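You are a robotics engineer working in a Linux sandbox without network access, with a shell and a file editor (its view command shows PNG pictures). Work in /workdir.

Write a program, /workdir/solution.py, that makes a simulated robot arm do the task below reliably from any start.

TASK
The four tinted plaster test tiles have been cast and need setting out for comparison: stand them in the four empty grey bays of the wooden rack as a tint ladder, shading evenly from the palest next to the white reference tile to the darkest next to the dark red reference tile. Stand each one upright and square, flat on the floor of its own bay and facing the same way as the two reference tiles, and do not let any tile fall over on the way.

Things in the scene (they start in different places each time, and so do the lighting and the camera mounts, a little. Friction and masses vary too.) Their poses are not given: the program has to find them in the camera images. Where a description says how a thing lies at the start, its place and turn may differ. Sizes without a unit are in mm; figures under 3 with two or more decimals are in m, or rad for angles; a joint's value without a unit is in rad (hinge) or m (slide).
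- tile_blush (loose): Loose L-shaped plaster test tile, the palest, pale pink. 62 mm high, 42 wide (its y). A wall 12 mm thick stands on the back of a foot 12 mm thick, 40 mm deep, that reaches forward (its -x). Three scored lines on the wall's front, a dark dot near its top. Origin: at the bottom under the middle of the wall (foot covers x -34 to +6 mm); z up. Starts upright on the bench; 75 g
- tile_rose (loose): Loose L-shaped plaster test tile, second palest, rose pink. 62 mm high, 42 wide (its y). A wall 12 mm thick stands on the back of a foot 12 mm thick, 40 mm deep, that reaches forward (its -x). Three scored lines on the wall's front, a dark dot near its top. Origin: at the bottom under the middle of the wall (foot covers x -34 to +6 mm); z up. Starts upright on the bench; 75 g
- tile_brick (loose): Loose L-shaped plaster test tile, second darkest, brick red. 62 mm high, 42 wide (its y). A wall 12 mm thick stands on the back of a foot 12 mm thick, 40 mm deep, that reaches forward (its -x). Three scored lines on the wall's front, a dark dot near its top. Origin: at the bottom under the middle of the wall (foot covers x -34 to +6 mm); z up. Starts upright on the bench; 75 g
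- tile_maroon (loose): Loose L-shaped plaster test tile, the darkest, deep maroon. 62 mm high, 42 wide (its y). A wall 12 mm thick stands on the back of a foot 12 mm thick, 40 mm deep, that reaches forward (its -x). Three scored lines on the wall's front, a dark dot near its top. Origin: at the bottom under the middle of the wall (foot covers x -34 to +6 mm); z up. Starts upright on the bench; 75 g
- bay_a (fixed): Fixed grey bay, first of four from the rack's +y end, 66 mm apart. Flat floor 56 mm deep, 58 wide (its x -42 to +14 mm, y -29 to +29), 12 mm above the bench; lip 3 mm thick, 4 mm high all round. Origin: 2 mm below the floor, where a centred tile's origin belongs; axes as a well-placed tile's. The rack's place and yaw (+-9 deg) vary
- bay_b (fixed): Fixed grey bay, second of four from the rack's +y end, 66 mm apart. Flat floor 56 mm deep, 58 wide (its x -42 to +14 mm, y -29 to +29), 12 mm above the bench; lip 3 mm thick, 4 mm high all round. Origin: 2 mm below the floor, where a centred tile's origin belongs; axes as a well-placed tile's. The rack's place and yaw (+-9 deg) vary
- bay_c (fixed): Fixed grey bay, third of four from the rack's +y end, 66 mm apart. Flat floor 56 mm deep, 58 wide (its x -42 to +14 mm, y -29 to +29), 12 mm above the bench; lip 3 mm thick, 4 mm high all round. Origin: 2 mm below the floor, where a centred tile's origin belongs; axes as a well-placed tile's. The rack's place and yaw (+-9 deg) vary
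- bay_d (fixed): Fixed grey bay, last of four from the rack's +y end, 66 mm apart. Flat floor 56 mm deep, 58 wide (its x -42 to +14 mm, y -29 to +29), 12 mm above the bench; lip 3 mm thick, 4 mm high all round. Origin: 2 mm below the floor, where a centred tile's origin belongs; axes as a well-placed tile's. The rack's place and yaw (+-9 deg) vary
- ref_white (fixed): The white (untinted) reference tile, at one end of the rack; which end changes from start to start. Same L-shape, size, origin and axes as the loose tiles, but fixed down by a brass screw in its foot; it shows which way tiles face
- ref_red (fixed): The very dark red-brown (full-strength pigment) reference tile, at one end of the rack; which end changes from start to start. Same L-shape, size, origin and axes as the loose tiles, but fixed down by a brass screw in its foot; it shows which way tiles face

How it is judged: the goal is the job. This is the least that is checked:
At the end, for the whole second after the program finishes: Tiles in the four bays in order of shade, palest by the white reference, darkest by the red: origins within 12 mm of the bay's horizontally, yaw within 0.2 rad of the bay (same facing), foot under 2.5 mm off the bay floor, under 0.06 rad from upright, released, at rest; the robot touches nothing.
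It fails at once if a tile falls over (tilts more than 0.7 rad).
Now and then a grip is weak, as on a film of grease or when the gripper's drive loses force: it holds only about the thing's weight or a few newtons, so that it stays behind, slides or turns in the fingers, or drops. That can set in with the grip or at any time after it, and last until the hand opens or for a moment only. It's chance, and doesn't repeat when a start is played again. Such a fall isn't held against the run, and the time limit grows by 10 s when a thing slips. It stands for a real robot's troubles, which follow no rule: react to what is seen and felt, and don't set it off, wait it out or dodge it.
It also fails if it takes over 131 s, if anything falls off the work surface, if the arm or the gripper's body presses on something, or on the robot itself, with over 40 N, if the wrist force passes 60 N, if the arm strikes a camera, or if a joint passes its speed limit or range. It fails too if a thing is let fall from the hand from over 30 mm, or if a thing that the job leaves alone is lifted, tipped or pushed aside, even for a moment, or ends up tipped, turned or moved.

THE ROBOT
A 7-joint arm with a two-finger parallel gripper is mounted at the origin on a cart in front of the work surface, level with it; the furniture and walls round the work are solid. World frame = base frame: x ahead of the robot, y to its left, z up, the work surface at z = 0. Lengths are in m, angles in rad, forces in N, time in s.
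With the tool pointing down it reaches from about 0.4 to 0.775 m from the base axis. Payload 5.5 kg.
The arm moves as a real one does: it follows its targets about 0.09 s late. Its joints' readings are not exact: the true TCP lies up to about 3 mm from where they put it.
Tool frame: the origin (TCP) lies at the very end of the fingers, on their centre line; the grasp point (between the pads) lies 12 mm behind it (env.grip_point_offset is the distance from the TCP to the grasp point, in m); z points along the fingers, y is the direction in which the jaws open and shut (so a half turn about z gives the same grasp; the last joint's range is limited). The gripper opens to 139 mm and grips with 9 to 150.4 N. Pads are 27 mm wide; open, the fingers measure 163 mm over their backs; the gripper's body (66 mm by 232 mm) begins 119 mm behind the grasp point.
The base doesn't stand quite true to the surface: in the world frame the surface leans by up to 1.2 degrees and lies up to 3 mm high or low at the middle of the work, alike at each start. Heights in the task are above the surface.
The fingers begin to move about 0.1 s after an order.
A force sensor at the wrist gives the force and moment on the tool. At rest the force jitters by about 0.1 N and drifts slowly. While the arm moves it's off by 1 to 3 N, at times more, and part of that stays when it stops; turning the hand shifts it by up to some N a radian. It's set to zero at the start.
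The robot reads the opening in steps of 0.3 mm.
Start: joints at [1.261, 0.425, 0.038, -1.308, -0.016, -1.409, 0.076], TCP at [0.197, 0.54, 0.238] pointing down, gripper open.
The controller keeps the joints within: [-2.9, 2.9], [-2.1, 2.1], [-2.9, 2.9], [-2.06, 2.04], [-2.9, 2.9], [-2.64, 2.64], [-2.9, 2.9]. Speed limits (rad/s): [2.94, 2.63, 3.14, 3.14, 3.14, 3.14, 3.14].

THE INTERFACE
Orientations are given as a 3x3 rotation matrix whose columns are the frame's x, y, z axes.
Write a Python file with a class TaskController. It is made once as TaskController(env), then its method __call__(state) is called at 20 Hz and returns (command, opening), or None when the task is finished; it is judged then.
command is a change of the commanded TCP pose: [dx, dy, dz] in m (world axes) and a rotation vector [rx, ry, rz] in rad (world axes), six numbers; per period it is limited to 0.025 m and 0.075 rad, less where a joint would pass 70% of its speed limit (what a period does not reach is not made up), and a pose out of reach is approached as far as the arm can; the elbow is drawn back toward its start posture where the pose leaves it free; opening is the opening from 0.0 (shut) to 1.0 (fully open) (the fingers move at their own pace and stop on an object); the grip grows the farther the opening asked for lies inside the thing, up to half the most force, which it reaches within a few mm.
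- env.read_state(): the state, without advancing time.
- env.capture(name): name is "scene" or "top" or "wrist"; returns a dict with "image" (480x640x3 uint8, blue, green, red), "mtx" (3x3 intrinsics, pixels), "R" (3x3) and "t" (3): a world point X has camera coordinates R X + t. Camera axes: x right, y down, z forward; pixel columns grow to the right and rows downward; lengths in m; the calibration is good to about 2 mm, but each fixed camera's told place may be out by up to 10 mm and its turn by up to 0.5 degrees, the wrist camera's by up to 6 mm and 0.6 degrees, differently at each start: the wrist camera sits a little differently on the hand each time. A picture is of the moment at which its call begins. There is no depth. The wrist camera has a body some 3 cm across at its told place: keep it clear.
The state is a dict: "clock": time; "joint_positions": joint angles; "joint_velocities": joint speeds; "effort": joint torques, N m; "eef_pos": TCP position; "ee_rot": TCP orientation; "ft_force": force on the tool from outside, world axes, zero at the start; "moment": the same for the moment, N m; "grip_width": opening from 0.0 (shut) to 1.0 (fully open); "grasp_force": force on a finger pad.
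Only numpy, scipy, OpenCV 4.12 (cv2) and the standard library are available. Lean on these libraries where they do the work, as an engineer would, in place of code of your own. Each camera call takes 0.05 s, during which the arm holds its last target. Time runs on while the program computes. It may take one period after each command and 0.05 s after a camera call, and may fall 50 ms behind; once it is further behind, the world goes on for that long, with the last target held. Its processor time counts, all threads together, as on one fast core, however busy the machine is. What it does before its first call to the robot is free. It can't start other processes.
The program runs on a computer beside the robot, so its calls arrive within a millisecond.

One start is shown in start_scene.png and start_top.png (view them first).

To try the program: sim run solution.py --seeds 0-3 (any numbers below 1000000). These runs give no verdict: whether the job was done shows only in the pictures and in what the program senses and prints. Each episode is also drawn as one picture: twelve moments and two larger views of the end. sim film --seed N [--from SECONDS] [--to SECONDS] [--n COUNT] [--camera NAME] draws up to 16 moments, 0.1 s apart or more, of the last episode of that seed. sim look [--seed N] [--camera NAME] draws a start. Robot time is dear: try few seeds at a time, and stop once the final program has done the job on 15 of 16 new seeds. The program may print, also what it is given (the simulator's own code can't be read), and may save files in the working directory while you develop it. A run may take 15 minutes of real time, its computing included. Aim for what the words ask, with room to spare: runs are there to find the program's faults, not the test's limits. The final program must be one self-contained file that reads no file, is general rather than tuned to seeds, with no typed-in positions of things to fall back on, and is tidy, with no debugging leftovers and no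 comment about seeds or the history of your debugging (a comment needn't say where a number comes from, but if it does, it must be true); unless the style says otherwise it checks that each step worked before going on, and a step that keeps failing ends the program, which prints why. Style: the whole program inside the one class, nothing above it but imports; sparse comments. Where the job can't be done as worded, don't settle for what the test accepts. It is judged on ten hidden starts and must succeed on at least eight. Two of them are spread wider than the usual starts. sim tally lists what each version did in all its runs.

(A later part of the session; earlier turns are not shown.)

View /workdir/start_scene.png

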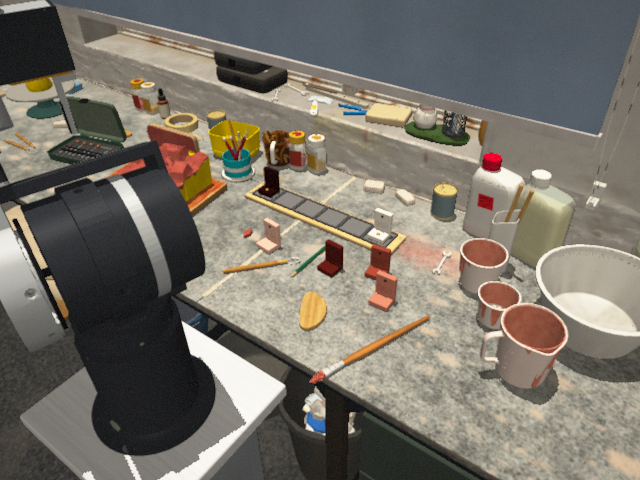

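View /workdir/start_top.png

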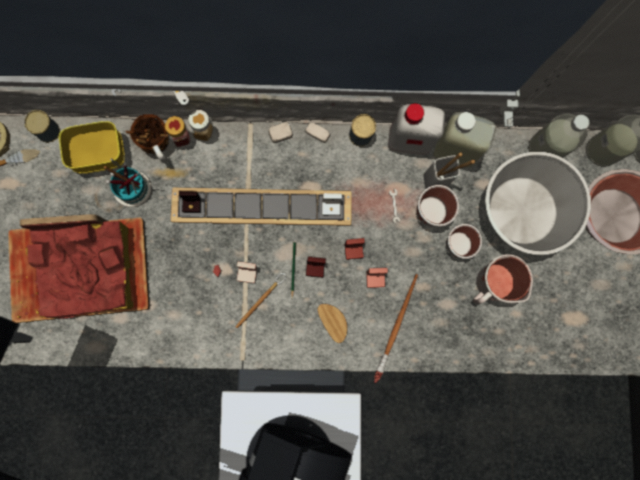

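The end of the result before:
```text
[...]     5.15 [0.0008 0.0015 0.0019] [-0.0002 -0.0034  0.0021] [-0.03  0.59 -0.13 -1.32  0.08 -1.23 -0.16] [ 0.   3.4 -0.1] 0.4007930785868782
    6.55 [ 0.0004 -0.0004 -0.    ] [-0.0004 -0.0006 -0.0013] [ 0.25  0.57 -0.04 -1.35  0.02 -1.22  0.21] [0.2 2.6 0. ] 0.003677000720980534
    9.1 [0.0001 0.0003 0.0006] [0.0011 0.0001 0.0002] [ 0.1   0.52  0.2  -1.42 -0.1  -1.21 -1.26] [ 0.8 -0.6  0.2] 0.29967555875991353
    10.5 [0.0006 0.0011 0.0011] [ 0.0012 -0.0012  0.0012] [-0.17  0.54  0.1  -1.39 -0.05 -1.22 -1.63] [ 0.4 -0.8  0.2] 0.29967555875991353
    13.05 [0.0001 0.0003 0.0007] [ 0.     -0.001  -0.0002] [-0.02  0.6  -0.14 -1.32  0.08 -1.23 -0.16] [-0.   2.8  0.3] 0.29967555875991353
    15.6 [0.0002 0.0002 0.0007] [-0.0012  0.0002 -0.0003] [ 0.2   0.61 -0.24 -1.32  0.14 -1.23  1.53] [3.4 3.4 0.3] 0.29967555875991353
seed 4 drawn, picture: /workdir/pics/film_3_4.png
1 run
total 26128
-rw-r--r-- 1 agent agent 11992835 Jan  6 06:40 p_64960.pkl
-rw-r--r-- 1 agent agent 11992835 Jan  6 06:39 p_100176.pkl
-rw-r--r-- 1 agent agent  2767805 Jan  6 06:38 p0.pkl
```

```bash
cd /workdir; mv data/p_100176.pkl data/s0.pkl; mv data/p_64960.pkl data/s4.pkl; python3 -c "
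import cv2,numpy as np,pickle
for s in (0,4):
  L=pickle.load(open(f'data/s{s}.pkl','rb'))
  im=[c['image'][:360] for c in L[3:11]]
  cv2.imwrite(f'm{s}.png',np.vstack([np.hstack(im[i:i+2]) for i in (0,2,4,6)]))
  for c in L[2:11:3]:
    st=c['st'];print(st['ee_rot'].T@(-c['R'].T@c['t']-st['eef_pos']),(st['ee_rot'].T@c['R'].T).round(4).tolist(),c['mtx'].round(1).tolist())
"
```

View /workdir/m0.png

View /workdir/m4.png

```text
[ 0.08384353 -0.01583    -0.24158585] [[0.0002, -0.9728, -0.2317], [1.0, 0.0002, -0.0001], [0.0002, -0.2317, 0.9728]] [[394.5, 0.0, 318.2], [0.0, 394.5, 237.7], [0.0, 0.0, 1.0]]
[ 0.08385939 -0.01618679 -0.24217824] [[0.0007, -0.973, -0.2308], [1.0, 0.0008, 0.0], [0.0001, -0.2308, 0.973]] [[394.5, 0.0, 318.2], [0.0, 394.5, 237.7], [0.0, 0.0, 1.0]]
[ 0.08404042 -0.01582775 -0.24167384] [[0.0005, -0.9728, -0.2317], [1.0, 0.0005, 0.0002], [-0.0, -0.2317, 0.9728]] [[394.5, 0.0, 318.2], [0.0, 394.5, 237.7], [0.0, 0.0, 1.0]]
[ 0.08384269 -0.0158276  -0.24158327] [[0.0002, -0.9728, -0.2317], [1.0, 0.0002, -0.0001], [0.0002, -0.2317, 0.9728]] [[394.5, 0.0, 318.2], [0.0, 394.5, 237.7], [0.0, 0.0, 1.0]]
[ 0.08385803 -0.0161808  -0.24217827] [[0.0007, -0.973, -0.2308], [1.0, 0.0008, 0.0], [0.0001, -0.2308, 0.973]] [[394.5, 0.0, 318.2], [0.0, 394.5, 237.7], [0.0, 0.0, 1.0]]
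[ 0.08403897 -0.01582192 -0.24167419] [[0.0005, -0.9728, -0.2317], [1.0, 0.0005, 0.0002], [-0.0, -0.2317, 0.9728]] [[394.5, 0.0, 318.2], [0.0, 394.5, 237.7], [0.0, 0.0, 1.0]]
```

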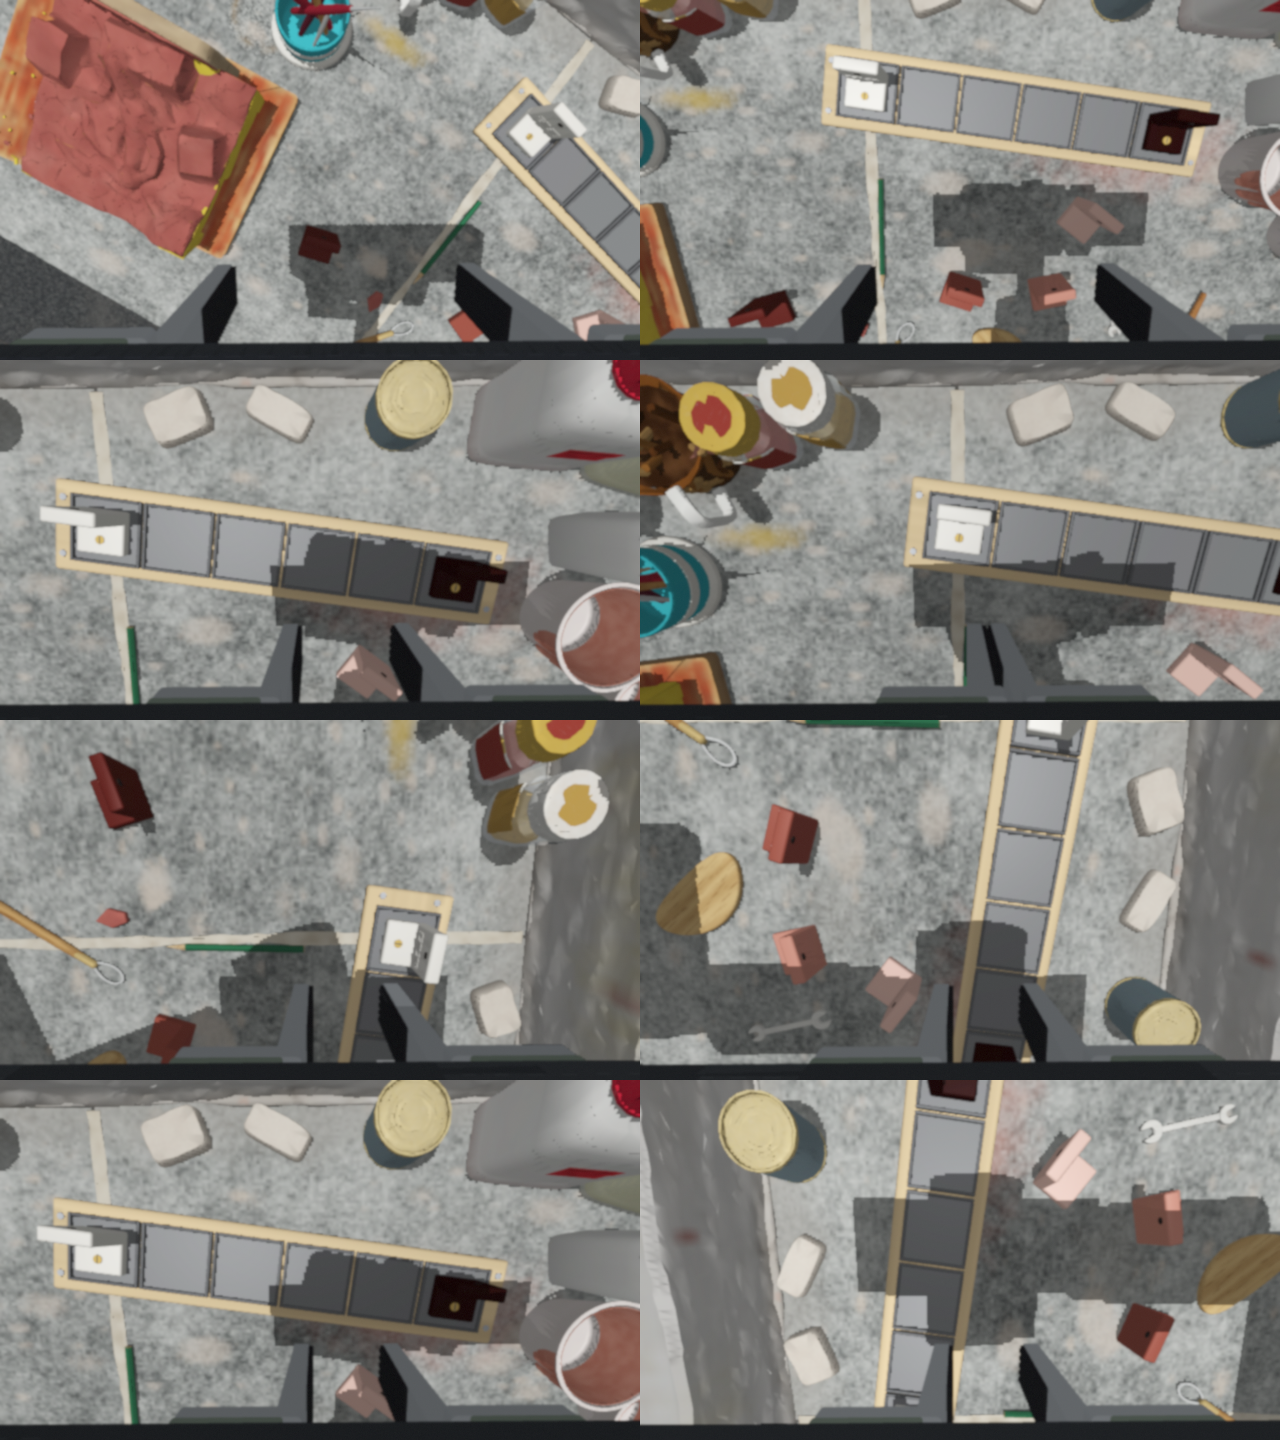

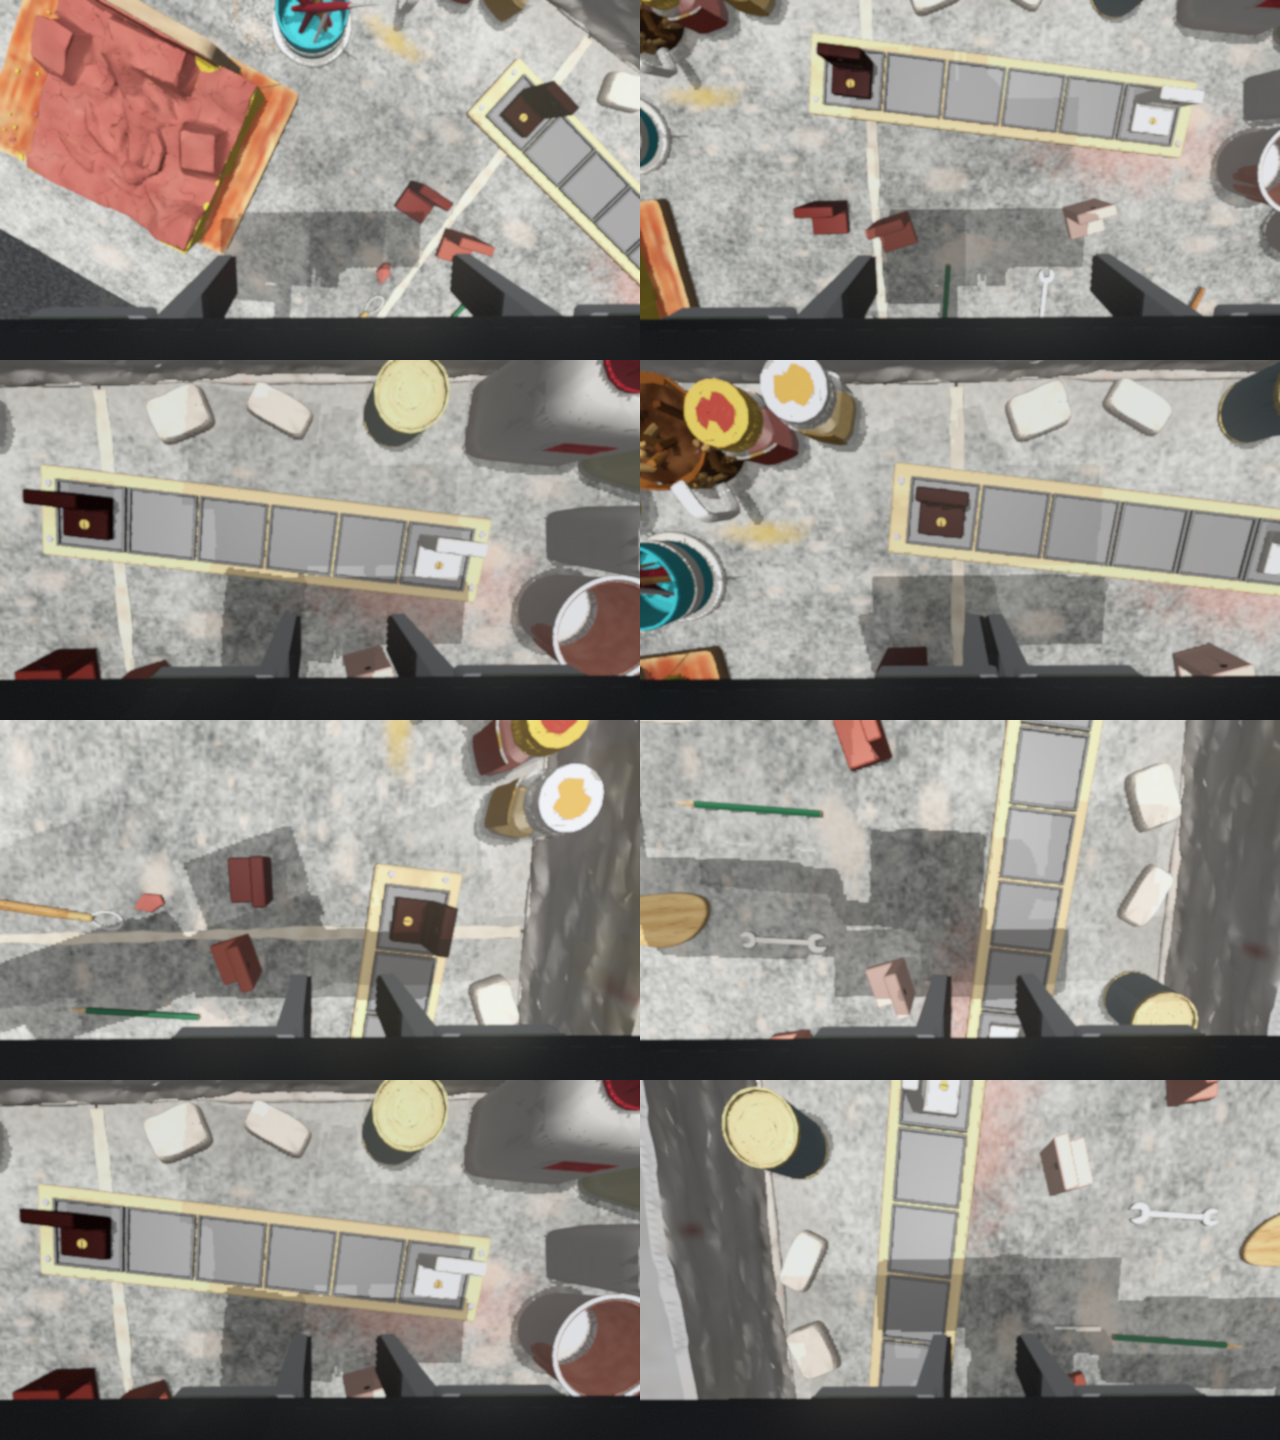

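```bash
cd /workdir; cat > cal.py <<'E'
import cv2,numpy as np,pickle,time,itertools
from scipy.spatial.transform import Rotation as Rot
from scipy.optimize import least_squares
np.set_printoptions(precision=4,suppress=True,linewidth=200)
def cam(c,p):
    dR=Rot.from_rotvec(p[:3]).as_matrix(); B=Rot.from_rotvec([p[6],p[7],0]).as_matrix()
    o=np.array([.6,0,p[8]])-B@[.6,0,0]
    return dR@c['R']@B, dR@(c['R']@o+c['t'])+p[3:6]
def H(c,p,z=0):
    R,t=cam(c,p); return c['mtx']@np.c_[R[:,:2],t+z*R[:,2]]
def back(c,p,uv): return cv2.perspectiveTransform(uv[None],np.linalg.inv(H(c,p)))[0]
for s in (0,4):
  L=pickle.load(open(f'data/s{s}.pkl','rb'))
  for sel in ([3,4,5,6,7,8,9,10],[4,5,7,8],[4,6,7,8],[4,5,6,10]):
    V=[L[i] for i in sel]; t0=time.time()
    sift=cv2.SIFT_create(1500,contrastThreshold=.015); F=[]
    for c in V:
        k,d=sift.detectAndCompute(cv2.cvtColor(c['image'][:300],cv2.COLOR_BGR2GRAY),None); F.append((np.array([q.pt for q in k])-.25,d))
    M=[];p=np.zeros(9)
    for i,j in itertools.combinations(range(len(V)),2):
        m=[a for a,b in cv2.BFMatcher().knnMatch(F[i][1],F[j][1],k=2) if a.distance<.75*b.distance]
        if not m: continue
        a=F[i][0][[x.queryIdx for x in m]];b=F[j][0][[x.trainIdx for x in m]]
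        ok=np.linalg.norm(back(V[i],p,a)-back(V[j],p,b),axis=1)<.03
        if ok.sum()>8:M.append((i,j,a[ok],b[ok]))
    def res(p): return np.r_[np.concatenate([(back(V[i],p,a)-back(V[j],p,b)).ravel() for i,j,a,b in M])*1000, p/[.01,.01,.01,.004,.004,.004,.02,.02,.002]*.5]
    for fs in (3,.6): p=least_squares(res,p,loss='cauchy',f_scale=fs,x_scale=.01).x
    r=res(p);print(s,sel,p*1000,len(r)//2,np.median(abs(r)),np.mean(abs(r)<1),time.time()-t0)
    if len(sel)==8: P=p; print([(i,j,len(a),np.median(back(V[i],p,a)-back(V[j],p,b),axis=0).__mul__(1000).round(1).tolist()) for i,j,a,b in M])
  pickle.dump(P,open(f'data/cal{s}.pkl','wb'))
  A=np.array([[0,-.0004,.78],[-.0004,0,.22],[0,0,1]])
  cv2.imwrite(f'r{s}.png',np.vstack([cv2.warpPerspective(L[i]['image'],H(L[i],P,.012)@A,(1300,450),flags=cv2.WARP_INVERSE_MAP|cv2.INTER_CUBIC) for i in (5,8)]))
E
python3 cal.py
```

View /workdir/r4.png

```text
0 [3, 4, 5, 6, 7, 8, 9, 10] [-3.8216 -7.756  -8.3414  3.3249  1.1895  2.2904  9.0375 10.0297 -0.0559] 5944 0.10720449504333929 0.9413743796786946 2.656690835952759
[(0, 1, 338, [0.0, -0.0]), (0, 2, 123, [-0.0, -0.0]), (0, 3, 208, [-0.1, 0.1]), (0, 4, 258, [0.0, 0.0]), (0, 5, 75, [0.0, -0.1]), (0, 6, 121, [-0.0, 0.0]), (0, 7, 54, [-0.0, 0.0]), (1, 2, 236, [-0.0, 0.0]), (1, 3, 280, [-0.1, 0.1]), (1, 4, 275, [-0.0, 0.0]), (1, 5, 158, [-0.1, -0.0]), (1, 6, 249, [-0.0, 0.0]), (1, 7, 91, [-0.0, 0.1]), (2, 3, 297, [0.0, 0.0]), (2, 4, 111, [0.1, 0.0]), (2, 5, 223, [-0.1, -0.0]), (2, 6, 975, [-0.0, 0.0]), (2, 7, 173, [-0.0, 0.1]), (3, 4, 281, [0.0, -0.1]), (3, 5, 130, [-0.1, 0.0]), (3, 6, 309, [-0.0, 0.0]), (3, 7, 145, [-0.1, 0.2]), (4, 5, 63, [0.1, -0.2]), (4, 6, 117, [-0.1, 0.0]), (4, 7, 10, [0.1, -0.2]), (5, 6, 251, [0.1, 0.0]), (5, 7, 217, [0.0, 0.0]), (6, 7, 172, [-0.0, 0.1])]
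0 [4, 5, 7, 8] [-3.0843 -7.3965 -7.8684  3.2111  1.5292  2.4478  9.6778 11.022   0.0451] 1070 0.11205476881881449 0.9234002802428771 0.8170955181121826
0 [4, 6, 7, 8] [-3.4481 -8.2168 -8.4748  3.5542  1.4768  1.8482  7.3112 10.1589 -0.366 ] 1191 0.11751598206988234 0.9446076374318086 0.6486845016479492
0 [4, 5, 6, 10] [-3.7183 -8.3373 -8.4974  3.5023  1.2393  2.1776  8.662  10.3299 -0.2298] 1226 0.09814565439170142 0.9417040358744395 0.824709415435791
4 [3, 4, 5, 6, 7, 8, 9, 10] [-4.8869 -0.7507 -9.3001  0.3841 -4.6582  6.512   9.2681  9.9983 -0.8871] 4544 0.1111529542455747 0.930025305314116 2.9352498054504395
[(0, 1, 242, [0.0, -0.0]), (0, 2, 74, [-0.0, -0.0]), (0, 3, 139, [-0.1, 0.1]), (0, 4, 154, [0.0, 0.0]), (0, 5, 68, [0.0, -0.1]), (0, 6, 70, [0.0, -0.0]), (0, 7, 36, [-0.0, 0.0]), (1, 2, 226, [-0.0, 0.0]), (1, 3, 242, [-0.1, 0.1]), (1, 4, 171, [-0.0, 0.0]), (1, 5, 92, [-0.1, 0.0]), (1, 6, 222, [-0.0, 0.0]), (1, 7, 104, [0.0, 0.1]), (2, 3, 169, [0.0, -0.0]), (2, 4, 71, [0.0, 0.0]), (2, 5, 164, [-0.1, 0.0]), (2, 6, 973, [-0.0, -0.0]), (2, 7, 125, [-0.0, 0.1]), (3, 4, 195, [0.0, -0.1]), (3, 5, 87, [-0.1, 0.1]), (3, 6, 157, [-0.0, 0.0]), (3, 7, 138, [-0.0, 0.2]), (4, 5, 44, [0.1, -0.2]), (4, 6, 58, [-0.1, -0.0]), (4, 7, 10, [-0.0, 0.2]), (5, 6, 170, [0.1, 0.0]), (5, 7, 210, [0.1, 0.0]), (6, 7, 129, [-0.0, 0.1])]
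4 [4, 5, 7, 8] [-4.403  -0.4265 -9.0263  0.2642 -4.4901  6.99    9.7245 10.8608 -0.441 ] 772 0.11007804980867064 0.9307443365695793 0.7795116901397705
4 [4, 6, 7, 8] [-4.6101 -1.397  -9.5427  0.6875 -4.5479  6.6483  7.9624 10.3764 -0.7436] 835 0.11724525940415287 0.9281867145421903 1.0772547721862793
4 [4, 5, 6, 10] [-4.7657 -1.1992 -9.5233  0.5033 -4.6894  6.7814  9.146  10.3682 -0.6513] 1008 0.1074098606482464 0.924640555280119 0.9581789970397949
```

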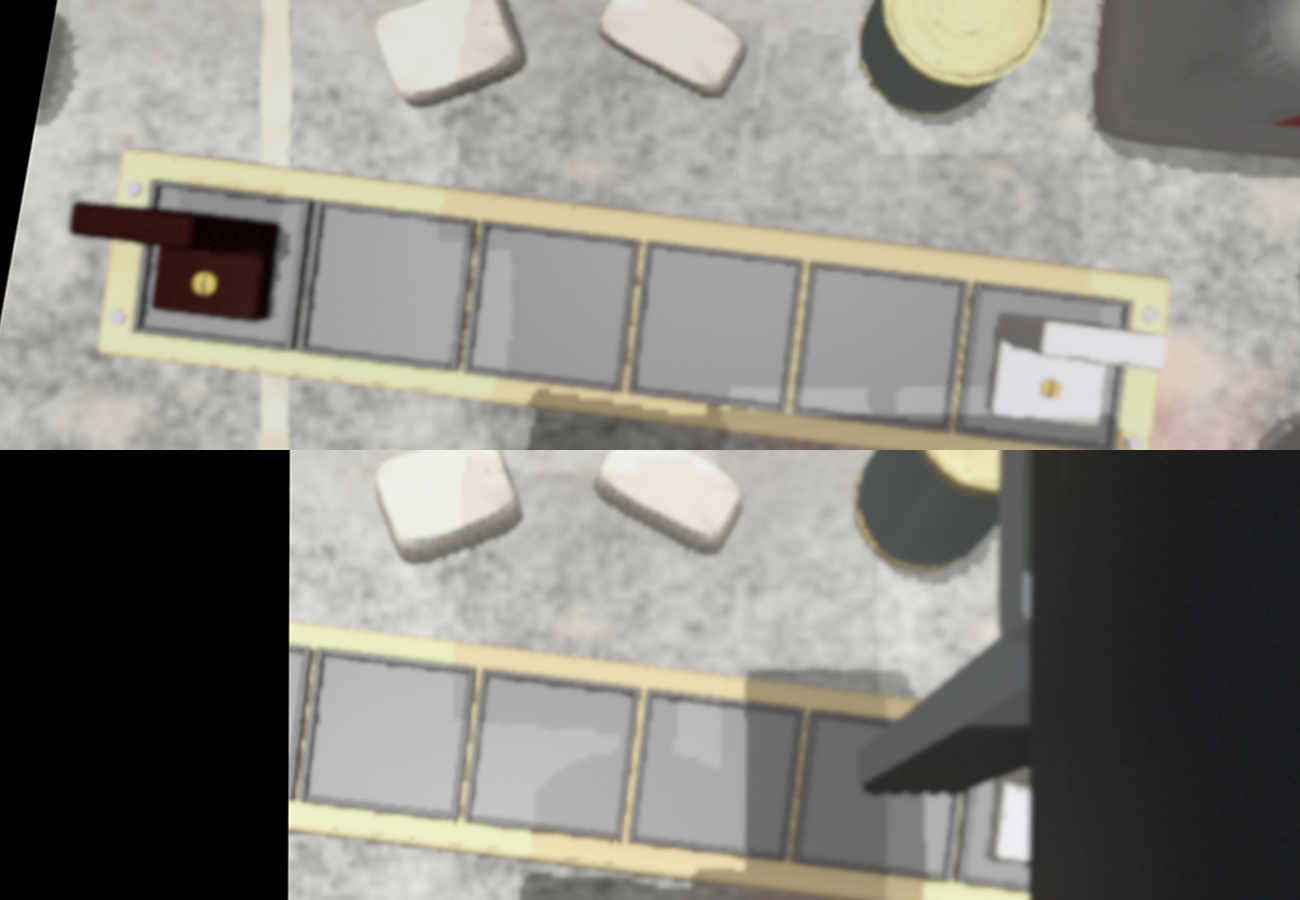

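```bash
cd /workdir; cat > vis_part.py <<'E'
    # ------------------------------------------------------------------ geometry

    @staticmethod
    def turn(pose):
        """Rotation of poses given as (x, y, z, roll, pitch, yaw)."""
        return Rotation.from_euler("xyz", np.asarray(pose)[..., 3:])

    def placed(self, pose, points):
        return self.turn(pose).apply(points) + pose[:3]

    @staticmethod
    def wrap(angle):
        return (angle + np.pi) % (2 * np.pi) - np.pi

    @staticmethod
    def loop(corners):
        return list(zip(corners, corners[1:] + corners[:1]))

    def rectangle(self, x0, x1, y0, y1, z):
        return self.loop([(x0, y0, z), (x1, y0, z), (x1, y1, z), (x0, y1, z)])

    @staticmethod
    def sample(edges, pitch):
        """Points along edges, and the direction of the edge at each."""
        points, directions = [], []
        for a, b in np.array(edges, float):
            length = np.linalg.norm(b - a)
            n = max(1, round(length / pitch))
            points += [a + (b - a) * (i + 0.5) / n for i in range(n)]
            directions += [(b - a) / length] * n
        return np.array(points), np.array(directions)

    def tile_edges(self):
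        x0, x1, w, h, t = self.TOE, self.HEEL, self.HALF_WIDTH, self.HEIGHT, self.FOOT
        profile = [(x0, 0), (x1, 0), (x1, h), (-x1, h), (-x1, t), (x0, t)]
        edges = [((x, -w, z), (x, w, z)) for x, z in profile]
        for y in (-w, w):
            edges += self.loop([(x, y, z) for x, z in profile])
        return edges

    def rack_edges(self):
        """The rack's origin is on the bench, under the middle of its row of bay origins."""
        edges = self.rectangle(-0.055, 0.027, -0.211, 0.211, 0.010)
        for slot in range(6):
            y = self.slot_y(slot)
            edges += self.rectangle(-0.042, 0.014, y - 0.029, y + 0.029, self.FLOOR + 0.002)
            edges += self.rectangle(-0.045, 0.017, y - 0.032, y + 0.032, self.FLOOR + 0.002)
        return edges

    def slot_y(self, slot):
        return (2.5 - slot) * self.PITCH

    def slot_pose(self, slot):
        """Pose of a well-placed tile; slots 0 and 5 hold the references."""
        return np.r_[self.placed(self.rack, [0, self.slot_y(slot), self.FLOOR]), 0, 0, self.rack[5]]

    def unhidden(self, points, pose, view):
        """Which of a tile's points the tile itself does not hide."""
        eye = self.turn(pose).inv().apply(-view["R"].T @ view["t"] - pose[:3])
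        seen = np.ones(len(points), bool)
        for front, top in ((self.TOE, self.FOOT), (-self.HEEL, self.HEIGHT)):
            box = np.array([[front, -self.HALF_WIDTH, 0], [self.HEEL, self.HALF_WIDTH, top]])
            hits = (box + [[2e-4], [-2e-4]] - points[:, None]) / (eye - points + 1e-12)[:, None]
            seen &= np.maximum(hits.min(1).max(1), 0) > hits.max(1).min(1)
        return seen

    # ------------------------------------------------------------------ pictures

    def shoot(self, name="wrist"):
        shot = dict(self.env.capture(name))
        self.state = self.env.read_state()
        shot.update(name=name, state=self.state)
        return shot

    def bench_frame(self, calibration):
        rotation = Rotation.from_rotvec([*calibration[6:8], 0])
        return rotation, self.middle + [0, 0, calibration[8]] - rotation.apply(self.middle)

    def corrected(self, shot, calibration):
        """The camera's pose relative to the bench, with the wrist mount's error taken out."""
        rotation, origin = self.bench_frame(calibration)
        R, t = shot["R"] @ rotation.as_matrix(), shot["R"] @ origin + shot["t"]
        if shot["name"] == "wrist":
            mount = Rotation.from_rotvec(calibration[:3]).as_matrix()
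            R, t = mount @ R, mount @ t + calibration[3:6]
        return dict(shot, R=R, t=t)

    @staticmethod
    def project(view, points):
        p = points @ (view["mtx"] @ view["R"]).T + view["mtx"] @ view["t"]
        return (p[..., :2] / p[..., 2:]).astype(np.float32)

    @staticmethod
    def homography(view, height):
        return view["mtx"] @ np.c_[view["R"][:, :2], view["t"] + height * view["R"][:, 2]]

    @staticmethod
    def lookup(image, pixels):
        return cv2.remap(image, pixels.reshape(-1, pixels.shape[-2], 2), None, cv2.INTER_LINEAR)

    def hand_pose(self, state):
        rotation, origin = self.bench_frame(self.calibration)
        return (rotation.inv().apply(state["eef_pos"] - origin),
                rotation.inv() * Rotation.from_matrix(state["ee_rot"]))

    def clear_mask(self, view):
        """1 where the picture is not covered by the gripper."""
        mask = np.ones(view["image"].shape[:2], np.uint8)
        if view["name"] == "wrist":
            position, rotation = self.hand_pose(view["state"])
            half = view["state"]["grip_width"] * self.STROKE / 2
            for side in (-1, 1):
                finger = [(x, side * (half + y), z) for x in (-0.0135, 0.0135)
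                          for y, z in ((0, 0), (0.012, 0), (0, -0.125), (0.028, -0.125))]
                pixels = self.project(view, rotation.apply(finger) + position)
                cv2.fillConvexPoly(mask, cv2.convexHull(pixels.round().astype(np.int32)), 0)
            body = self.project(view, rotation.apply([0.035, 0, -0.135]) + position)
            mask[int(body[1]):] = 0
        return cv2.erode(mask, np.ones((7, 7), np.uint8))

    @staticmethod
    def edge_field(image):
        """Per pixel, saturating edge strength times (cos, sin) of twice the gradient's angle."""
        opponent = np.float32([[0.3, 0.4, 0.3], [0, -2, 2], [-1.5, 1.5, 0]])
        colours = cv2.transform(image.astype(np.float32), opponent)
        gx = cv2.Sobel(colours, -1, 1, 0, scale=0.125)
        gy = cv2.Sobel(colours, -1, 0, 1, scale=0.125)
        total = np.ones((1, 3), np.float32)
        c, s = cv2.transform(gx * gx - gy * gy, total), cv2.transform(2 * gx * gy, total)
        strength = np.sqrt(cv2.magnitude(c, s)) + 1e-3
        gain = 1 / (strength * (strength + 20))
        return cv2.merge([c * gain, s * gain])

    def develop(self, shot):
        view = self.corrected(shot, self.calibration)
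        view["mask"] = self.clear_mask(view)
        view["sharp"] = self.edge_field(view["image"]) * view["mask"][..., None]
        view["soft"] = cv2.GaussianBlur(view["sharp"], (0, 0), 2.0)
        return view

    def calibrate(self, shots):
        """Solve for the wrist camera's mount and the bench's plane from the bench's texture."""
        sift, matcher = cv2.SIFT_create(900, contrastThreshold=0.015), cv2.BFMatcher()
        features = []
        for shot in shots:
            keys, descriptors = sift.detectAndCompute(shot["image"][:300], None)
            features.append((cv2.KeyPoint_convert(keys).astype(float) - 0.25, descriptors))

        def misfit(calibration, pairs):
            back = [np.linalg.inv(self.homography(self.corrected(s, calibration), 0)) for s in shots]
            return np.concatenate([cv2.perspectiveTransform(a[None], back[i])[0]
                                   - cv2.perspectiveTransform(b[None], back[j])[0]
                                   for i, j, a, b in pairs]) * 1000

        calibration, pairs = np.zeros(9), []
        for i, j in combinations(range(len(shots)), 2):
            good = [m for m, other in matcher.knnMatch(features[i][1], features[j][1], k=2)
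                    if m.distance < 0.75 * other.distance]
            if len(good) >= 10:
                a, b = features[i][0][[m.queryIdx for m in good]], features[j][0][[m.trainIdx for m in good]]
                near = np.linalg.norm(misfit(calibration, [(i, j, a, b)]), axis=1) < 35
                if near.sum() >= 10:
                    pairs.append((i, j, a[near], b[near]))
        if len(pairs) < len(shots) - 1:
            raise RuntimeError("too little bench texture matched to calibrate the wrist camera")
        spread = np.array([0.02] * 3 + [0.008] * 3 + [0.04, 0.04, 0.004])
        for scale in (3.0, 0.6):
            calibration = least_squares(lambda c: np.r_[misfit(c, pairs).ravel(), c / spread], calibration,
                                        loss="cauchy", f_scale=scale, x_scale=0.01, max_nfev=25).x
        if np.median(np.abs(misfit(calibration, pairs))) > 1.0:
            raise RuntimeError("the wrist camera's calibration did not converge")
        self.calibration = calibration

    # ------------------------------------------------------------------ finding things

    def evidence(self, model, pose, views):
        """For each view that shows enough of a model at a pose, the edge samples that it shows."""
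        points, directions = model
        found = []
        for view in views:
            seen = self.lookup(view["mask"], self.project(view, self.placed(pose, points)))[0] > 0
            if model is self.tile_model:
                seen &= self.unhidden(points, pose, view)
            if seen.mean() > 0.15:
                found.append((view, points[seen], directions[seen]))
        return found

    def support(self, evidence, poses, field="sharp"):
        """Mean agreement of the pictures' edges with the model's, for each of many poses."""
        turns = self.turn(poses).as_matrix().transpose(0, 2, 1)
        total, count = np.zeros(len(poses)), 1
        for view, points, directions in evidence:
            pixels = self.project(view, points @ turns + poses[:, None, :3])
            along = self.project(view, (points + 0.002 * directions) @ turns + poses[:, None, :3]) - pixels
            u, v = along[..., 0], along[..., 1]
            edge = self.lookup(view[field], pixels)
            total += ((edge[..., 0] * (v * v - u * u) - edge[..., 1] * 2 * u * v) / (u * u + v * v + 1e-3)).sum(1)
            count += len(points)
        return total / count

    def fit(self, model, views, pose, spread, rounds=8):
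        """Cross-entropy search for the best supported pose near a guess; returns it and its support."""
        pose, covariance = np.array(pose, float), np.diag(np.square(spread))
        for i in range(rounds):
            if i % 3 == 0:
                evidence = self.evidence(model, pose, views)
            poses = self.random.multivariate_normal(pose, covariance, 120, check_valid="ignore")
            scores = self.support(evidence, poses, "soft" if i < rounds // 3 else "sharp")
            best = poses[np.argsort(-scores)[:12]]
            pose, covariance = best.mean(0), 0.15 * covariance + np.cov(best.T)
        return pose, self.support(self.evidence(model, pose, views), pose[None])[0]

    def propose(self, views, outlines, area, yaws, count, cell):
        """Upright poses at which level outlines, given as (height, edges), best match the views."""
        (x0, x1), (y0, y1) = area
        size = (int((x1 - x0) / cell), int((y1 - y0) / cell))
        grid = np.array([[cell, 0, x0], [0, cell, y0], [0, 0, 1]])
        flags = cv2.INTER_LINEAR | cv2.WARP_INVERSE_MAP
        scores = np.zeros((len(yaws), size[1], size[0]), np.float32)
        for height, edges in outlines:
            field, cover = 0, 0.5
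            for view in views:
                warp = self.homography(view, height) @ grid
                mask = cv2.erode(cv2.warpPerspective(view["mask"], warp, size, flags=flags), None)[..., None]
                field += self.edge_field(cv2.warpPerspective(view["image"], warp, size, flags=flags)) * mask
                cover += mask.astype(np.float32)
            field = cv2.split(cv2.GaussianBlur(field / cover, (0, 0), 0.8))
            points, directions = self.sample(edges, cell)
            radius = int(np.linalg.norm(points[:, :2], axis=1).max() / cell) + 2
            for score, yaw in zip(scores, yaws):
                spin = Rotation.from_euler("z", yaw)
                column, row = (spin.apply(points)[:, :2] / cell + radius).round().astype(int).T
                angle = 2 * (np.arctan2(directions[:, 1], directions[:, 0]) + yaw)
                for channel, weight in zip(field, (-np.cos(angle), -np.sin(angle))):
                    kernel = np.zeros((2 * radius + 1,) * 2, np.float32)
                    np.add.at(kernel, (row, column), weight)
                    score += cv2.filter2D(channel, -1, kernel, borderType=cv2.BORDER_CONSTANT)
        best = scores.max(0)
        peaks = np.argwhere(best == maximum_filter(best, int(0.03 / cell)))
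        peaks = sorted(peaks, key=lambda p: -best[p[0], p[1]])[:count]
        return [np.array([x0 + c * cell, y0 + r * cell, 0, 0, 0, yaws[scores[:, r, c].argmax()]]) for r, c in peaks]

    def find_rack(self, top):
        guesses = self.propose([top], [(self.FLOOR, self.rack_edges())], ((0.35, 0.95), (-0.5, 0.5)),
                               np.arange(-0.36, 0.37, 0.02), 1, 0.0025)
        return self.fit(self.rack_model, [top], guesses[0], [0.002, 0.002, 0, 0, 0, 0.01])[0]

    def colours(self, pose, views):
        """Median blue, green, red of a tile's upward faces in each view that shows them."""
        faces = np.array([(x, y, z) for y in np.linspace(-0.014, 0.014, 5) for x, z in (
            (-0.028, self.FOOT), (-0.023, self.FOOT), (-0.018, self.FOOT), (0, self.HEIGHT))])
        found = []
        for view in views:
            pixels = self.project(view, self.placed(pose, faces))
            seen = (self.lookup(view["mask"], pixels)[0] > 0) & self.unhidden(faces, pose, view)
            if seen.sum() >= 4:
                found.append(np.median(self.lookup(view["image"], pixels)[0][seen], axis=0) + 1.0)
        return np.array(found).reshape(-1, 3)

    def find_tiles(self, views):
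        w = self.HALF_WIDTH
        outlines = [(self.HEIGHT, self.rectangle(-self.HEEL, self.HEEL, -w, w, 0)),
                    (self.FOOT, self.rectangle(self.TOE, -self.HEEL, -w, w, 0))]
        area = ((0.32, self.rack[0] + 0.02), (-0.42, 0.42))
        candidates = []
        for guess in self.propose(views, outlines, area, np.arange(24) * np.pi / 12, 30, 0.002):
            x, y, _ = self.turn(self.rack).inv().apply(guess[:3] - self.rack[:3])
            if (x > -0.06 and abs(y) < 0.22) or len(candidates) >= 16:
                continue
            for flip in (0, np.pi):
                start = guess + [0, 0, 0, 0, 0, flip]
                candidates.append(self.fit(self.tile_model, views, start, [0.002, 0.002, 0, 0, 0, 0.1], 4))
        tiles = []
        for pose, score in sorted(candidates, key=lambda c: -c[1]):
            print('   cand', pose.round(3), round(score,3), self.colours(pose, views).mean(0).round())  #DBG
            if score > self.SEEN and all(np.linalg.norm(pose[:2] - other[:2]) > 0.04 for other in tiles):
                tiles.append(self.fit(self.tile_model, views, pose, [0.001, 0.001, 0, 0, 0, 0.03], 6)[0])
        return tiles[:4]
E
cat > head_part.py <<'E'
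from itertools import combinations

import cv2
import numpy as np
from scipy.ndimage import maximum_filter
from scipy.optimize import least_squares
from scipy.spatial.transform import Rotation


class TaskController:
    TOE, HEEL, HALF_WIDTH, HEIGHT, FOOT = -0.034, 0.006, 0.021, 0.062, 0.012
    PITCH, FLOOR = 0.066, 0.012
    STROKE = 0.139
    SEEN = 0.15
    def __init__(self, env):
        self.env = env
        self.random = np.random.default_rng(0)
        self.middle = np.array([0.6, 0, 0])
        self.calibration = np.zeros(9)
        self.tile_model = self.sample(self.tile_edges(), 0.005)
        self.rack_model = self.sample(self.rack_edges(), 0.012)
E
cat > tv.py <<'E'
import pickle,time,numpy as np,cv2
np.set_printoptions(precision=4,suppress=True,linewidth=200)
cv2.setNumThreads(1)
exec(open('head_part.py').read()+open('vis_part.py').read())
def draw(c,v,items,k=2):
    im=cv2.resize(v['image'],None,fx=k,fy=k,interpolation=cv2.INTER_CUBIC)
    cs,_=cv2.findContours(cv2.resize(v['mask'],None,fx=k,fy=k),cv2.RETR_LIST,cv2.CHAIN_APPROX_SIMPLE);cv2.drawContours(im,cs,-1,(255,255,0),1)
    for m,p in items:
        for _,pts,_ in c.evidence(m,p,[v]):
            for u in c.project(v,c.placed(p,pts)): cv2.circle(im,tuple(((u+.5)*k-.5).round().astype(int)),1,(255,0,0),-1)
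    return im
for s in (0,4):
    L=pickle.load(open(f'data/s{s}.pkl','rb'))
    for l in L: l['state']=l['st']
    c=TaskController(None); t=time.time()
    top=c.develop(L[0]); c.rack=c.find_rack(top); print(c.rack,time.time()-t)
    sh=[L[i] for i in (3,4,7,8,10)]
    c.calibrate(sh); print(c.calibration,time.time()-t)
    V=[c.develop(x) for x in sh]
    r0=c.rack
    c.rack,sc=c.fit(c.rack_model,V,c.rack,[.008,.008,0,0,0,.01],10); print(c.rack,sc,time.time()-t)
    for v in V: print('  rack1',c.fit(c.rack_model,[v],c.rack,[.001,.001,0,0,0,.003])[0]-c.rack)
    t=time.time();T=c.find_tiles(V); print(time.time()-t)
    for p in T:
        print(p,c.colours(p,V).tolist())
        for v in V:
            if c.evidence(c.tile_model,p,[v]):
                q,sc=c.fit(c.tile_model,[v],p,[.002,.002,0,0,0,.05]); print('    ',q-p,sc)
        print('   6d',c.fit(c.tile_model,V,p,[.002,.002,.002,.05,.05,.05],12))
    it=[(c.rack_model,c.rack)]+[(c.tile_model,p) for p in T+[c.slot_pose(0),c.slot_pose(5)]]
    cv2.imwrite(f'o{s}.png',np.vstack([draw(c,V[i],it)[:700] for i in (1,4)]))
E
python3 tv.py
```

View /workdir/o4.png

```text
[ 0.6597 -0.0531  0.      0.      0.     -0.1489] 3.0650579929351807
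[-0.0035 -0.0079 -0.0084  0.0034  0.0014  0.0019  0.0082  0.0101 -0.0002] 4.704529047012329
[ 0.6544 -0.0505  0.      0.      0.     -0.1435] 0.39078986793043513 5.17447829246521
  rack1 [-0.0004  0.0013  0.      0.      0.     -0.0001]
  rack1 [-0.0001 -0.0011  0.      0.      0.     -0.0009]
  rack1 [-0.0006  0.0005  0.      0.      0.     -0.0046]
  rack1 [-0.0001 -0.0006 -0.      0.      0.     -0.    ]
  rack1 [0.0003 0.     0.     0.     0.     0.0015]
   cand [0.446 0.011 0.    0.    0.    5.937] 0.45 [ 73.  84. 148.]
   cand [ 0.444 -0.089  0.     0.     0.     0.199] 0.398 [115. 128. 178.]
   cand [0.424 0.249 0.    0.    0.    0.314] 0.356 [34. 38. 89.]
   cand [ 0.531 -0.137  0.     0.     0.     5.619] 0.33 [135. 143. 166.]
   cand [0.446 0.011 0.    0.    0.    9.056] 0.232 [150. 155. 162.]
   cand [ 0.444 -0.089  0.     0.     0.     3.355] 0.224 [124. 128. 132.]
   cand [0.348 0.372 0.    0.    0.    1.45 ] 0.214 [ 71. 110. 186.]
   cand [0.425 0.249 0.    0.    0.    3.465] 0.19 [140. 142. 139.]
   cand [0.421 0.019 0.    0.    0.    2.809] 0.178 [35. 40. 77.]
   cand [ 0.53  -0.137  0.     0.     0.     8.767] 0.177 [132. 136. 146.]
   cand [0.348 0.372 0.    0.    0.    4.548] 0.158 [ 79.  90. 154.]
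   cand [0.429 0.017 0.    0.    0.    5.935] 0.138 [165. 168. 165.]
   cand [0.622 0.349 0.    0.    0.    4.955] 0.092 [126. 130.  70.]
   cand [0.624 0.348 0.    0.    0.    8.049] 0.071 [140. 144. 141.]
   cand [0.52  0.358 0.    0.    0.    8.239] 0.022 [160. 162. 164.]
   cand [0.519 0.358 0.    0.    0.    5.065] 0.007 [ 58.  87. 144.]
3.6379470825195312
[0.4456 0.0105 0.     0.     0.     5.9378] [[81.0, 94.5, 166.5], [38.0, 43.0, 83.0], [86.5, 99.5, 170.5], [86.0, 99.0, 174.0]]
     [0.0004 0.0015 0.     0.     0.     0.0354] 0.4427527524112316
     [ 0.0001 -0.0018  0.      0.      0.      0.0072] 0.33876842610976277
     [-0.0001  0.0002  0.      0.      0.      0.0084] 0.5177243693491046
     [ 0.0003 -0.0006  0.      0.      0.     -0.017 ] 0.5223467863058742
   6d (array([ 0.4437,  0.0108, -0.0056, -0.0034, -0.005 ,  5.9368]), np.float64(0.46036570226779977))
[ 0.4442 -0.0891  0.      0.      0.      0.1999] [[133.0, 149.0, 204.0], [137.0, 152.0, 208.0], [76.0, 85.0, 123.0]]
     [-0.0004  0.0015  0.      0.      0.      0.0267] 0.35904992710460315
     [-0.0001  0.0007  0.      0.      0.      0.022 ] 0.41555422002618964
     [ 0.0003 -0.0005  0.      0.      0.     -0.0011] 0.4825575817590472
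   6d (array([ 0.4424, -0.0895, -0.0038,  0.0053,  0.0038,  0.2027]), np.float64(0.4290244369214522))
[0.4242 0.2488 0.     0.     0.     0.3147] [[22.5, 24.5, 56.0], [41.0, 46.0, 107.0], [40.0, 44.0, 104.0]]
     [-0.0004  0.0004 -0.      0.      0.      0.0006] 0.3600011189778646
     [-0.0005  0.0004  0.      0.      0.      0.0217] 0.4213451586271587
     [ 0.0007 -0.0014  0.      0.      0.     -0.0352] 0.33773357948560395
   6d (array([ 0.4231,  0.2486, -0.0036, -0.0107,  0.0114,  0.3126]), np.float64(0.38068948415764275))
[ 0.5306 -0.1368  0.      0.      0.      5.6197] [[101.0, 107.0, 129.0], [102.0, 110.0, 131.0], [201.5, 211.0, 238.0]]
     [0.0002 0.0006 0.     0.     0.     0.0139] 0.3045146488907314
     [0.     0.0003 0.     0.     0.     0.016 ] 0.3341116574731204
     [ 0.0002 -0.0003  0.      0.      0.     -0.0189] 0.374895137289296
   6d (array([ 0.5296, -0.1378, -0.004 , -0.0104,  0.0044,  5.6157]), np.float64(0.3441140619042802))
[ 0.6566 -0.0352  0.      0.      0.     -0.14  ] 2.928398370742798
[-0.0044 -0.0008 -0.0091  0.0004 -0.0045  0.0066  0.0085  0.0103 -0.0006] 4.686945915222168
[ 0.6674 -0.0335  0.      0.      0.     -0.1229] 0.42881339952057484 5.125681638717651
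  rack1 [-0.0007 -0.0001  0.      0.      0.     -0.0025]
  rack1 [-0.0002 -0.0019  0.      0.      0.     -0.0004]
  rack1 [ 0.0004  0.0003 -0.      0.      0.      0.0005]
  rack1 [-0.0003 -0.0019  0.      0.      0.      0.0001]
  rack1 [ 0.0001 -0.0014  0.      0.      0.      0.0019]
   cand [0.534 0.17  0.    0.    0.    0.03 ] 0.459 [ 65.  70. 134.]
   cand [0.516 0.096 0.    0.    0.    0.307] 0.422 [ 86.  99. 165.]
   cand [ 0.529 -0.129  0.     0.     0.     0.261] 0.363 [190. 199. 215.]
   cand [0.534 0.169 0.    0.    0.    3.193] 0.257 [151. 155. 155.]
   cand [0.347 0.373 0.    0.    0.    1.469] 0.254 [ 76. 108. 179.]
   cand [ 0.53  -0.128  0.     0.     0.     3.367] 0.243 [160. 164. 166.]
   cand [0.516 0.097 0.    0.    0.    3.448] 0.221 [151. 154. 161.]
   cand [0.496 0.169 0.    0.    0.    3.181] 0.192 [ 67.  72. 135.]
   cand [0.345 0.375 0.    0.    0.    4.687] 0.183 [100. 112. 192.]
   cand [0.479 0.085 0.    0.    0.    3.433] 0.149 [ 87. 100. 164.]
   cand [0.493 0.168 0.    0.    0.    6.24 ] 0.086 [147. 151. 151.]
   cand [0.628 0.349 0.    0.    0.    5.171] 0.074 [178. 176.  87.]
   cand [0.475 0.086 0.    0.    0.    6.555] 0.072 [146. 150. 149.]
   cand [0.619 0.348 0.    0.    0.    8.005] 0.04 [178. 182. 181.]
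   cand [0.522 0.359 0.    0.    0.    5.165] 0.018 [ 96. 144. 218.]
   cand [0.52  0.358 0.    0.    0.    8.225] 0.011 [182. 186. 189.]
3.417767286300659
[0.5342 0.1697 0.     0.     0.     0.0285] [[70.5, 77.5, 145.0], [61.0, 67.0, 138.5], [63.0, 66.5, 117.0]]
     [0.     0.0007 0.     0.     0.     0.0071] 0.4896433961157705
     [ 0.0002 -0.      0.      0.      0.      0.0284] 0.46604596013608185
     [-0.0002 -0.0003 -0.      0.      0.     -0.0196] 0.44114313497171775
   6d (array([ 0.5342,  0.1701, -0.002 ,  0.0068, -0.0025,  0.0337]), np.float64(0.47171763519742593))
[0.5156 0.0966 0.     0.     0.     0.308 ] [[108.5, 125.5, 207.0], [60.0, 69.0, 117.0], [61.0, 71.0, 126.0], [114.0, 130.5, 210.5]]
     [ 0.0001 -0.0007  0.      0.      0.     -0.0433] 0.5263044511949694
     [-0.0002 -0.0001  0.      0.      0.      0.027 ] 0.359584144923998
     [-0.0004  0.0001  0.      0.      0.      0.0055] 0.3604532877604167
     [0.0001 0.     0.     0.     0.     0.0088] 0.5328323682149251
   6d (array([ 0.5153,  0.0964, -0.0003, -0.0023,  0.0091,  0.3068]), np.float64(0.4212538137222631))
[ 0.5294 -0.1286  0.      0.      0.      0.2625] [[174.5, 185.0, 205.0], [170.0, 181.0, 209.0], [225.0, 231.0, 230.0]]
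     [-0.0001 -0.0005  0.      0.      0.     -0.0246] 0.35076215532090926
     [ 0.0002 -0.0007 -0.      0.      0.     -0.001 ] 0.3259609114955848
     [-0.0003  0.0003  0.      0.      0.      0.0152] 0.434225591023763
   6d (array([ 0.5291, -0.1293, -0.0008, -0.0192,  0.0073,  0.2604]), np.float64(0.3721410980224609))
[0.3477 0.3726 0.     0.     0.     1.4743] [[74.5, 108.0, 176.5]]
     [-0.0011  0.0001  0.      0.      0.     -0.0093] 0.25542211030658923
   6d (array([ 0.3478,  0.3764,  0.0005, -0.0167, -0.0853,  1.4797]), np.float64(0.29811529491258704))
```

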